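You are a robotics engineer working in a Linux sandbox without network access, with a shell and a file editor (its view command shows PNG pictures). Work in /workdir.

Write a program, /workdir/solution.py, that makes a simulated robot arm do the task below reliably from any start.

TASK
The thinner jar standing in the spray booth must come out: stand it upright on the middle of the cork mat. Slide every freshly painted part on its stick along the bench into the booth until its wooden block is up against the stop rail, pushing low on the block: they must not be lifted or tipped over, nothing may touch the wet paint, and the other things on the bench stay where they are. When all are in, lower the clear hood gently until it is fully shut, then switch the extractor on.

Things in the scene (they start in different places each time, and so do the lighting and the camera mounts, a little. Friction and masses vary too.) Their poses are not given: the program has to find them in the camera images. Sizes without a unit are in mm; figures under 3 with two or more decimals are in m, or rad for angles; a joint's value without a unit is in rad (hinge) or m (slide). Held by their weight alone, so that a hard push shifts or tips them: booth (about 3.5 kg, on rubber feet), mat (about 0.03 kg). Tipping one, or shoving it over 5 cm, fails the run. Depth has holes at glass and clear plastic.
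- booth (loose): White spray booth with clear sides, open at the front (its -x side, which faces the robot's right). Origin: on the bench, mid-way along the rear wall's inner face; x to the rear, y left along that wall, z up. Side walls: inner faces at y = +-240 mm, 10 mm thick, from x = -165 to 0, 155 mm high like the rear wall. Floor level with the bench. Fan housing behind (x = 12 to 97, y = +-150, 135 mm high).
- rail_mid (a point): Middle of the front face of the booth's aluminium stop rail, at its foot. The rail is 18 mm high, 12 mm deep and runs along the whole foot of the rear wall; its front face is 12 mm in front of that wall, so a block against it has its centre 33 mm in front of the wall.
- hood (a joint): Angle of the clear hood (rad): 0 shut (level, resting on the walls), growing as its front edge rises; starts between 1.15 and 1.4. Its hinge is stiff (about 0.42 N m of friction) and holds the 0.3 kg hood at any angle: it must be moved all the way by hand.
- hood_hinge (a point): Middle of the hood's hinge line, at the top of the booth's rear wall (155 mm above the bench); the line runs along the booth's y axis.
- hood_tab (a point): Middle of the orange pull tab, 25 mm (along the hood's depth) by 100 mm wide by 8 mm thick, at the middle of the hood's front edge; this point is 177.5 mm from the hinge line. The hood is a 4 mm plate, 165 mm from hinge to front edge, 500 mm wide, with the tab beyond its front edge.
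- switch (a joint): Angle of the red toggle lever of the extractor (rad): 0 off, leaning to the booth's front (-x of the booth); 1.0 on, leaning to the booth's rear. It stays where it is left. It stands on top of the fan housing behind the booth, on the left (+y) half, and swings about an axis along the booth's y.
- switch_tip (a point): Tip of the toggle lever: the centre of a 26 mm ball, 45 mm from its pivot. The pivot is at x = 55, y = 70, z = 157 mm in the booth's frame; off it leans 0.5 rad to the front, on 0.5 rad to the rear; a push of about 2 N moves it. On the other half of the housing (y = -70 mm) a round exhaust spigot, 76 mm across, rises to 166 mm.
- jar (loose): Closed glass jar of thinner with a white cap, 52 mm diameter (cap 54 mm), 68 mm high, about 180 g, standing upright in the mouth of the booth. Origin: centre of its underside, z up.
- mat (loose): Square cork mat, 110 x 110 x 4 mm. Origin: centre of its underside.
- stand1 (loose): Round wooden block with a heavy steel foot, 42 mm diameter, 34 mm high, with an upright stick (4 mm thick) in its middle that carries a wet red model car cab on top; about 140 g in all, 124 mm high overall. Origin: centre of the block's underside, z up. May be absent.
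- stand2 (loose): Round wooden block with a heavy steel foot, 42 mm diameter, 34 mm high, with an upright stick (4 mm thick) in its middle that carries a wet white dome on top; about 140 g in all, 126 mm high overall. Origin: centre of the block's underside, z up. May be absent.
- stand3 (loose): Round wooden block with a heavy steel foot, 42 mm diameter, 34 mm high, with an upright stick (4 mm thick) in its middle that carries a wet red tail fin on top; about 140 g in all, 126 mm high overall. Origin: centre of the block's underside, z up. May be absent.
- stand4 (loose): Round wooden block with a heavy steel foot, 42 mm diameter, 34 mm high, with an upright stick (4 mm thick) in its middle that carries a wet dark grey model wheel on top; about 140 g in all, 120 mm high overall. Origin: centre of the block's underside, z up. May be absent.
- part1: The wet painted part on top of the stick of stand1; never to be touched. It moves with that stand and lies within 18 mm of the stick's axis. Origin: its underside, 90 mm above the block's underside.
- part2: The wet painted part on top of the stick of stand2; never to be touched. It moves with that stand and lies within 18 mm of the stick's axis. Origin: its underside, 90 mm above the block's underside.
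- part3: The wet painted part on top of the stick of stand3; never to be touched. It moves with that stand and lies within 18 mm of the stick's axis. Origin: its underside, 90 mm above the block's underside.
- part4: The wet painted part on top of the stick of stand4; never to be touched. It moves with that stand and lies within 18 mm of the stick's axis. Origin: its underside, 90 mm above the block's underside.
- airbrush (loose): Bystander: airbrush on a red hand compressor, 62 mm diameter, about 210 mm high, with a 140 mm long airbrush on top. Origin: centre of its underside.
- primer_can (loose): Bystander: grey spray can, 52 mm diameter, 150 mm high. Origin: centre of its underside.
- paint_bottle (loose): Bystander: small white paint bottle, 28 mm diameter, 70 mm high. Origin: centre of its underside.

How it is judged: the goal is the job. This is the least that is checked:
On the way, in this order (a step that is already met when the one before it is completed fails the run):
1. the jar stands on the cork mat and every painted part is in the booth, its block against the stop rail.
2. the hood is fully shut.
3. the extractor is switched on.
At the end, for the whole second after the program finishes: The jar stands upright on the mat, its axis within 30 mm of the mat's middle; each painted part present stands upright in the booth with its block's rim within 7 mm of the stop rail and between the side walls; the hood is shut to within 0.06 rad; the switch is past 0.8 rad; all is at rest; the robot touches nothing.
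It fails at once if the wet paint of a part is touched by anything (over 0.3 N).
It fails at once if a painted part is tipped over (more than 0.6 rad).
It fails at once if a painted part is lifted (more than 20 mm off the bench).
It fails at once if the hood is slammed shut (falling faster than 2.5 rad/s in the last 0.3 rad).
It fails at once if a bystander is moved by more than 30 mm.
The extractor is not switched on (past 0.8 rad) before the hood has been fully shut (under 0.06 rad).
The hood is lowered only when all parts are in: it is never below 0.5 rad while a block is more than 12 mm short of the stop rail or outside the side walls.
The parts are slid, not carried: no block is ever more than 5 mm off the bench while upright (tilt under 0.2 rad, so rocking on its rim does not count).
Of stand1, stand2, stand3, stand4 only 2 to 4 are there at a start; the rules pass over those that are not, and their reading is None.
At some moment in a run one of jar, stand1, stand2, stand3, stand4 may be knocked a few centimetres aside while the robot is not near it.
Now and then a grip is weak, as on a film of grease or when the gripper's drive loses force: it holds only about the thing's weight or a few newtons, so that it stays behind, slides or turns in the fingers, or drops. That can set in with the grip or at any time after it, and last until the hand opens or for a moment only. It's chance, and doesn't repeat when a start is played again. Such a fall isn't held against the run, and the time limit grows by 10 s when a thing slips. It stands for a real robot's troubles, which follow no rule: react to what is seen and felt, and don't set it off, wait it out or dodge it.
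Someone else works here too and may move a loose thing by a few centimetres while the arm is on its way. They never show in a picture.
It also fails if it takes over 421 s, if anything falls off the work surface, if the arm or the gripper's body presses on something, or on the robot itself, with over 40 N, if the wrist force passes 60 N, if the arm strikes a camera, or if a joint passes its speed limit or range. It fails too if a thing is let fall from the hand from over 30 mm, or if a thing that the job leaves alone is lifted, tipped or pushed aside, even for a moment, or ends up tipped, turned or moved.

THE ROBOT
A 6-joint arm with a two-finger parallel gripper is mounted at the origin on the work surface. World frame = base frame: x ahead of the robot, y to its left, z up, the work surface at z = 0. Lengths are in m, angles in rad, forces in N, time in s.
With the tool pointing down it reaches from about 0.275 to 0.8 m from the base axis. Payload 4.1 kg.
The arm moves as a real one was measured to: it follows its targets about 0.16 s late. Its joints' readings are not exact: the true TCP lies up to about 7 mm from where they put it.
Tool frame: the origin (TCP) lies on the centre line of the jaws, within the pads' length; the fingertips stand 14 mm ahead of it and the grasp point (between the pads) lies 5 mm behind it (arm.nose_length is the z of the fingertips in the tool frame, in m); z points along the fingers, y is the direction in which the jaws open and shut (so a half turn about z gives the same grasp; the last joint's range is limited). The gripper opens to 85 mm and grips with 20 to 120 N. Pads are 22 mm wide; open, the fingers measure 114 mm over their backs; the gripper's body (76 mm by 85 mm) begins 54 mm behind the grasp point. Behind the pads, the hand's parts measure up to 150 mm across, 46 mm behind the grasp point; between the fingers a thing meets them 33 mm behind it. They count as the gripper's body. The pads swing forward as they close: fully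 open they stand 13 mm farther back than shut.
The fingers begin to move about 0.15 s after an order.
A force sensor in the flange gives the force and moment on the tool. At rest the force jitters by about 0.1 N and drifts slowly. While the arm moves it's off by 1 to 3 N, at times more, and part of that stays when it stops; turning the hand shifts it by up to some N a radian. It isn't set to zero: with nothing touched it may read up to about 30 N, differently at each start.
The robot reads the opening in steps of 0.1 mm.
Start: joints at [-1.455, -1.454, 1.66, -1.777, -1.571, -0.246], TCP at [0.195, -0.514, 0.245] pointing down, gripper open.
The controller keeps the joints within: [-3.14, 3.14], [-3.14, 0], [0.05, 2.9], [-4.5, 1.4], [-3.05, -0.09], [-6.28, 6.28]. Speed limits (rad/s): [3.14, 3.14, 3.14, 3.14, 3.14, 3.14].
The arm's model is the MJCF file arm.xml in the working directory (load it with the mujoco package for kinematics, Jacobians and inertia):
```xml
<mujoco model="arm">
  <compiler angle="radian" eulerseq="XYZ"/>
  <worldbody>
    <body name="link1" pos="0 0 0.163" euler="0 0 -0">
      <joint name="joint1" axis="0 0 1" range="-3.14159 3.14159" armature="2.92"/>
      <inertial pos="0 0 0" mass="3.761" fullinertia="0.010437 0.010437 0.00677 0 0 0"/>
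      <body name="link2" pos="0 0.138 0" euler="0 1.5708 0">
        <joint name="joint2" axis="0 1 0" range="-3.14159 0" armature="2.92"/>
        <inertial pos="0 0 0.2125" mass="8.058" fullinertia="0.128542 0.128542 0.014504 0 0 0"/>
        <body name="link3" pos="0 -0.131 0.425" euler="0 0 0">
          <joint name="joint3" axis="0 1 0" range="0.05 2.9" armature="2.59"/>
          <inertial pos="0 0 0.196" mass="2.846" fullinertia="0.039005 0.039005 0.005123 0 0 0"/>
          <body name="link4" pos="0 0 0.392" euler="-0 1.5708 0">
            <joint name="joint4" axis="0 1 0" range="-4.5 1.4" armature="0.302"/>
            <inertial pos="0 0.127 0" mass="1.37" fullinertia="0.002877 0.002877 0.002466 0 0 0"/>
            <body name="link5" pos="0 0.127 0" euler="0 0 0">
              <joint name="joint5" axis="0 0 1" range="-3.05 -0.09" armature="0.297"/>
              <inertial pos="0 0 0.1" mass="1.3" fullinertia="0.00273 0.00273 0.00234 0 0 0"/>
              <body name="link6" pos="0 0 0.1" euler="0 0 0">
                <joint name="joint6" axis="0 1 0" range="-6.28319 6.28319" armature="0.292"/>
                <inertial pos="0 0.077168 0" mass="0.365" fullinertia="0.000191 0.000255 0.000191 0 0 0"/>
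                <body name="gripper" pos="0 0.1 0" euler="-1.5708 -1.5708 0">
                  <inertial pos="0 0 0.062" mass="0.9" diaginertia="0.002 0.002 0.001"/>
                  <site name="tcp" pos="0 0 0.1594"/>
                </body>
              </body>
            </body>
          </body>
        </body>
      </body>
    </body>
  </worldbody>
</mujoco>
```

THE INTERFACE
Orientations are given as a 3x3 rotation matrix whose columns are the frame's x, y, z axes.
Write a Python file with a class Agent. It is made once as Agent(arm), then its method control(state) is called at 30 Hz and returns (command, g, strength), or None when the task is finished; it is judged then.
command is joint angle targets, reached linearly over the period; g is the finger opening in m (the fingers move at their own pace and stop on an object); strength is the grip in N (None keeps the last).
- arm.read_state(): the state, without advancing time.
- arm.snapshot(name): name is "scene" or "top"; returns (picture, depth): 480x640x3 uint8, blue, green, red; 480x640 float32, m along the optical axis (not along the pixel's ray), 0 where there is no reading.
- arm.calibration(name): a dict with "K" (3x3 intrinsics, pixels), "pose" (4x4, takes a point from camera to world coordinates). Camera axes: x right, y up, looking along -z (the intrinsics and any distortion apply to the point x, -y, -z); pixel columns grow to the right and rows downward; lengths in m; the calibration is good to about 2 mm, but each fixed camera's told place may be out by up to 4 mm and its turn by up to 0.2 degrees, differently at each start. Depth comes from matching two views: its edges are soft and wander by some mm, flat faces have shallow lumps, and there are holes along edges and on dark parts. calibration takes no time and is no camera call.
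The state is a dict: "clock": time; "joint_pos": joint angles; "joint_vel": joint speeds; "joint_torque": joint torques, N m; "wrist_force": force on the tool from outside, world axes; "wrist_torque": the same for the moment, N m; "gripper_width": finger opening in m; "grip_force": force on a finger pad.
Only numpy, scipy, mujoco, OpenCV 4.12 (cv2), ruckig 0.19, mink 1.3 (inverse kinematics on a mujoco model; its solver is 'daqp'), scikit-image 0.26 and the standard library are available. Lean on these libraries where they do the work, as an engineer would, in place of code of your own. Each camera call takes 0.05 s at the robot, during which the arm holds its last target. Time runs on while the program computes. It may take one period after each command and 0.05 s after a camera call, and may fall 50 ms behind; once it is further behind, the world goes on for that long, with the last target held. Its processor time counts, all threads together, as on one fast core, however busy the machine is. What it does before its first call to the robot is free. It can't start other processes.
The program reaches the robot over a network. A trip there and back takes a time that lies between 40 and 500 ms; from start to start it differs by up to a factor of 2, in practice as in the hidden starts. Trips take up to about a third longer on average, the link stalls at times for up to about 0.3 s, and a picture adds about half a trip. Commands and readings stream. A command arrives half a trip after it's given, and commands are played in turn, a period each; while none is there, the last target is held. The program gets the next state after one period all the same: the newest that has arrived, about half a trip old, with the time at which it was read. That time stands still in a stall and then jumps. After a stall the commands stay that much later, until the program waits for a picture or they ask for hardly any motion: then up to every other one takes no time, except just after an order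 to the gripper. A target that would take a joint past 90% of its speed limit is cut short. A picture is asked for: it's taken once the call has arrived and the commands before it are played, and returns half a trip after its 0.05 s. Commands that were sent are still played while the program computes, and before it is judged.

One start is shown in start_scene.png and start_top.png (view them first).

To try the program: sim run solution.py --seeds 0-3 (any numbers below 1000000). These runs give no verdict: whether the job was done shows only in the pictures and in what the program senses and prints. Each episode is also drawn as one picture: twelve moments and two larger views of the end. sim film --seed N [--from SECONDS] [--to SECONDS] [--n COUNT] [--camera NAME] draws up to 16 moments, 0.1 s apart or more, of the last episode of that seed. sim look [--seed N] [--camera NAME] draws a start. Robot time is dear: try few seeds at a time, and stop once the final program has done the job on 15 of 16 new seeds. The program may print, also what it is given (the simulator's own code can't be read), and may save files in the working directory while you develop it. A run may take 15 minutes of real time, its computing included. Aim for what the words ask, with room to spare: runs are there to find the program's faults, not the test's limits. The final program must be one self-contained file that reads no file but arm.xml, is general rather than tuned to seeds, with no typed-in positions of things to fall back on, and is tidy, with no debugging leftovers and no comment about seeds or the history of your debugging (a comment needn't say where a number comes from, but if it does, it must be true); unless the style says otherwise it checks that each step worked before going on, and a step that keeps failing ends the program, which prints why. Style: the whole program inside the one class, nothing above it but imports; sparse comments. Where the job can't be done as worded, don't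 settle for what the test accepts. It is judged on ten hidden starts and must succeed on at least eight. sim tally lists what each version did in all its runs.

View /workdir/start_scene.png

View /workdir/start_top.png

```bash
cd /workdir; ls -la; sim --help; sim run --help; sim look --help; sim film --help; nproc; python -V
```

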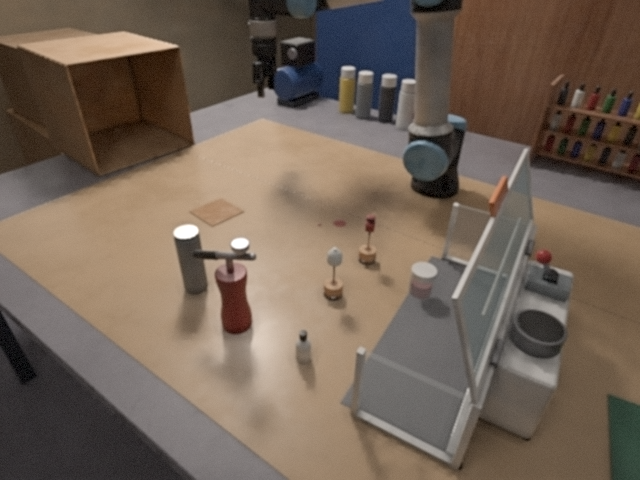

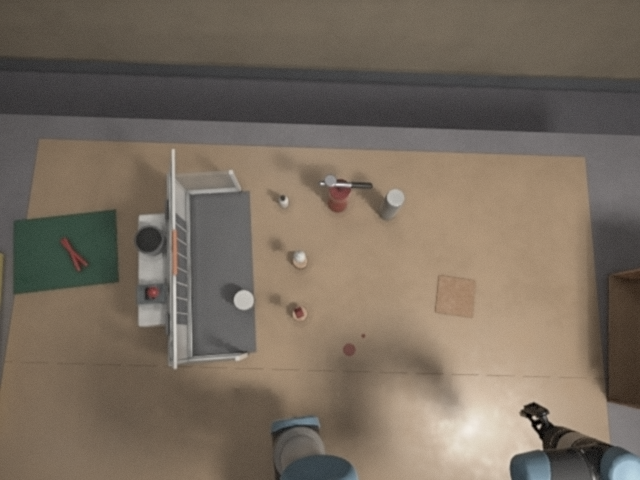

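```text
total 788
drwxr-xr-x  3 agent agent   4096 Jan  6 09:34 .
drwxr-xr-x 23 root  root    4096 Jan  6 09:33 ..
-rw-r--r--  1 agent agent   1908 Jan  1  1970 arm.xml
drwxr-xr-x  2 agent agent   4096 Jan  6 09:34 pics
-rw-r--r--  1 agent agent 415636 Jan  1  1970 start_scene.png
-rw-r--r--  1 agent agent 368775 Jan  1  1970 start_top.png
usage: sim [-h] {run,look,film,tally} ...

positional arguments:
  {run,look,film,tally}

options:
  -h, --help            show this help message and exit
usage: sim run [-h] [--seeds SEEDS] [--film] program

positional arguments:
  program

options:
  -h, --help     show this help message and exit
  --seeds SEEDS
  --film
usage: sim look [-h] [--seed SEED] [--camera CAMERA]

options:
  -h, --help       show this help message and exit
  --seed SEED
  --camera CAMERA
usage: sim film [-h] [--seed SEED] [--from START] [--to STOP] [--n N]
                [--camera CAMERA]

options:
  -h, --help       show this help message and exit
  --seed SEED
  --from START
  --to STOP
  --n N
  --camera CAMERA
4
Python 3.13.15
```

```bash
cd /workdir; ls pics; for s in 1 2 3; do sim look --seed $s; done; ls pics
mkdir -p data
cat > cap.py <<'E'
import numpy as np, time, pickle, os
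class Agent:
    def __init__(s, arm):
        s.arm=arm; s.n=0
        print([a for a in dir(arm) if not a.startswith('_')], arm.nose_length)
    def control(s, st):
        d={'st':st}
        for c in ('scene','top'):
            d[c]=[s.arm.snapshot(c) for i in range(4)]
            d[c+'_cal']=s.arm.calibration(c)
        print(st, s.arm.read_state()['clock'], d['top_cal'], d['scene_cal'])
        pickle.dump(d,open('/workdir/data/c_%d.pkl'%(time.time()*1000),'wb'))
        return None
E
sim run cap.py --seeds 0-0; ls data pics; sim tally
```

```text
picture: /workdir/pics/look_1.png
picture: /workdir/pics/look_2.png
picture: /workdir/pics/look_3.png
look_1.png
look_2.png
look_3.png
seed 0: ran (4.93 s)
  peaks (forces smoothed over 0.04 s; joint_speed as a share of its limit): {'wrist_N': 0.03, 'joint_speed': 0.0}
  printed:
    ['IKError', 'calibration', 'nose_length', 'read_state', 'snapshot'] 0.014
    {'clock': 0.0, 'joint_pos': array([-1.455096, -1.4535  ,  1.660008, -1.777296, -1.5708  , -0.246108]), 'joint_vel': array([ 0.00092055, -0.00052408, -0.00265283, -0.00014502, -0.00225027,
            0.00015944]), 'joint_torque': array([ 2.97890753e-02, -2.79718739e+01, -2.26622244e+01, -2.55271032e+00,
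           -3.36882914e-03,  1.46711037e-02]), 'wrist_force': array([  6.03341375,  11.0508024 , -18.47530072]), 'wrist_torque': array([ 0.35834959, -0.0278957 ,  0.10147681]), 'grip_force': 0.0, 'gripper_width': 0.085384} 3.4917 {'K': array([[438.57157161,   0.        , 317.55912185],
           [  0.        , 438.57157161, 248.72759296],
           [  0.        ,   0.        ,   1.        ]]), 'pose': array([[-0.00588388,  0.98541453, -0.17006933,  0.4230077 ],
           [-0.99998083, -0.00547056,  0.00289879, -0.02178127],
           [ 0.00192614,  0.17008313,  0.98542784,  1.25873899],
           [ 0.        ,  0.        ,  0.        ,  1.        ]])} {'K': array([[431.0386819 ,   0.        , 322.85283752],
           [  0.        , 431.0386819 , 237.33263729],
           [  0.        ,   0.        ,   1.        ]]), 'pose': array([[-0.60147896, -0.4756175 ,  0.64188087,  1.18213787],
           [ 0.79885981, -0.36490233,  0.47819378,  0.42010237],
           [ 0.0067865 ,  0.80039633,  0.59943278,  0.66390605],
           [ 0.        ,  0.        ,  0.        ,  1.        ]])}
1 run
data:
c_1799228080577.pkl

pics:
look_1.png
look_2.png
look_3.png
version 1, cap.py: 1 runs, on seeds 0; peak wrist force 0 N, highest fall 0 mm, largest shift of a thing to be left alone 0 mm
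The program as it stands hasn't run.
```

View /workdir/pics/look_1.png

View /workdir/pics/look_2.png

View /workdir/pics/look_3.png

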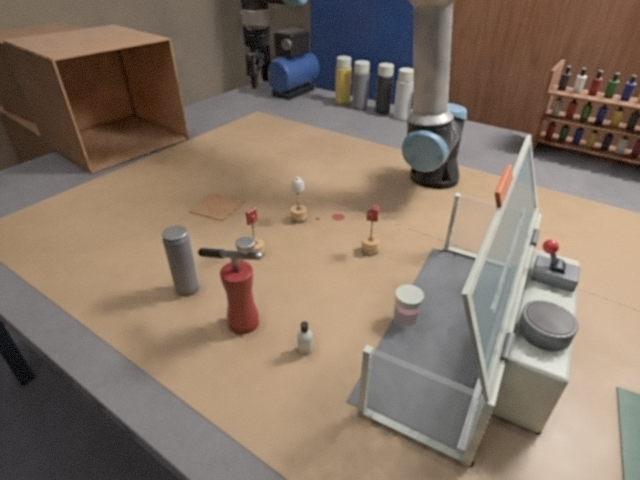

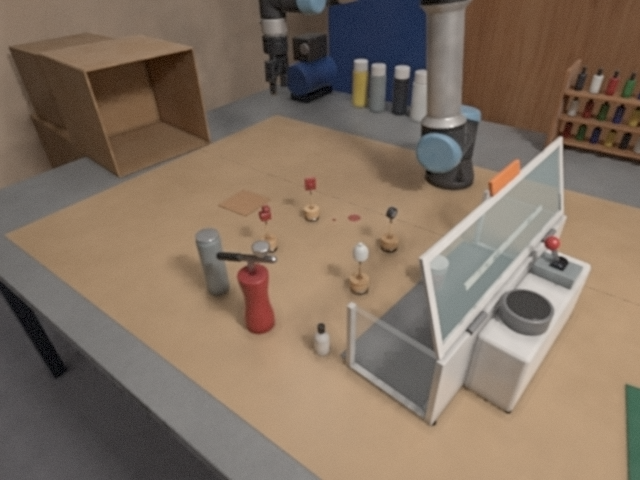

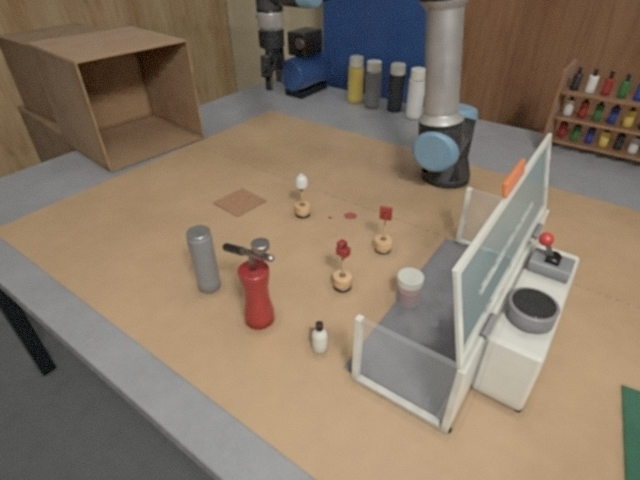

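```bash
cd /workdir; sed -i 's/^        print.*//; s/range(4)/range(3)/' cap.py; mv data/c_*.pkl data/s0.pkl
for s in 1 2 3 4 5 6 7 8 9 10 11; do sim run cap.py --seeds $s-$s | head -1; mv data/c_*.pkl data/s$s.pkl; done
cat > u.py <<'E'
import numpy as np, pickle, cv2
def load(s): return pickle.load(open(f'/workdir/data/s{s}.pkl','rb'))
def cloud(dep,cal):
    K,T=cal['K'],cal['pose']
    v,u=np.mgrid[:480,:640]
    p=np.stack([(u-K[0,2])/K[0,0]*dep,-(v-K[1,2])/K[1,1]*dep,-dep],-1)
    return p@T[:3,:3].T+T[:3,3]
E
cat > v.py <<'E'
from u import *
d=load(2)
out=[]
for c,sl in (('top',np.s_[130:390,110:510]),('scene',np.s_[130:440,170:600])):
    im,dep=d[c][0]; P=cloud(dep,d[c+'_cal'])
    h=cv2.applyColorMap(np.clip((P[...,2]+.02)/.22*255,0,255).astype('uint8'),cv2.COLORMAP_TURBO); h[dep==0]=0
    cv2.imwrite(f'pics/{c}.png',cv2.resize(np.vstack([im[sl],h[sl]]),None,fx=3,fy=3,interpolation=cv2.INTER_NEAREST))
    print(d[c+'_cal'].keys(), np.abs(d[c][0][1]-d[c][1][1])[(d[c][0][1]>0)&(d[c][1][1]>0)].mean())
E
python v.py
```

View /workdir/pics/top.png

View /workdir/pics/scene.png

```text
seed 1: ran (3.28 s)
seed 2: ran (3.33 s)
seed 3: ran (3.08 s)
seed 4: ran (3.38 s)
seed 5: ran (3.67 s)
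seed 6: ran (3.6 s)
seed 7: ran (3.98 s)
seed 8: ran (4.18 s)
seed 9: ran (4.0 s)
seed 10: ran (3.74 s)
seed 11: ran (3.79 s)
dict_keys(['K', 'pose']) 0.004860233
dict_keys(['K', 'pose']) 0.005013182
```

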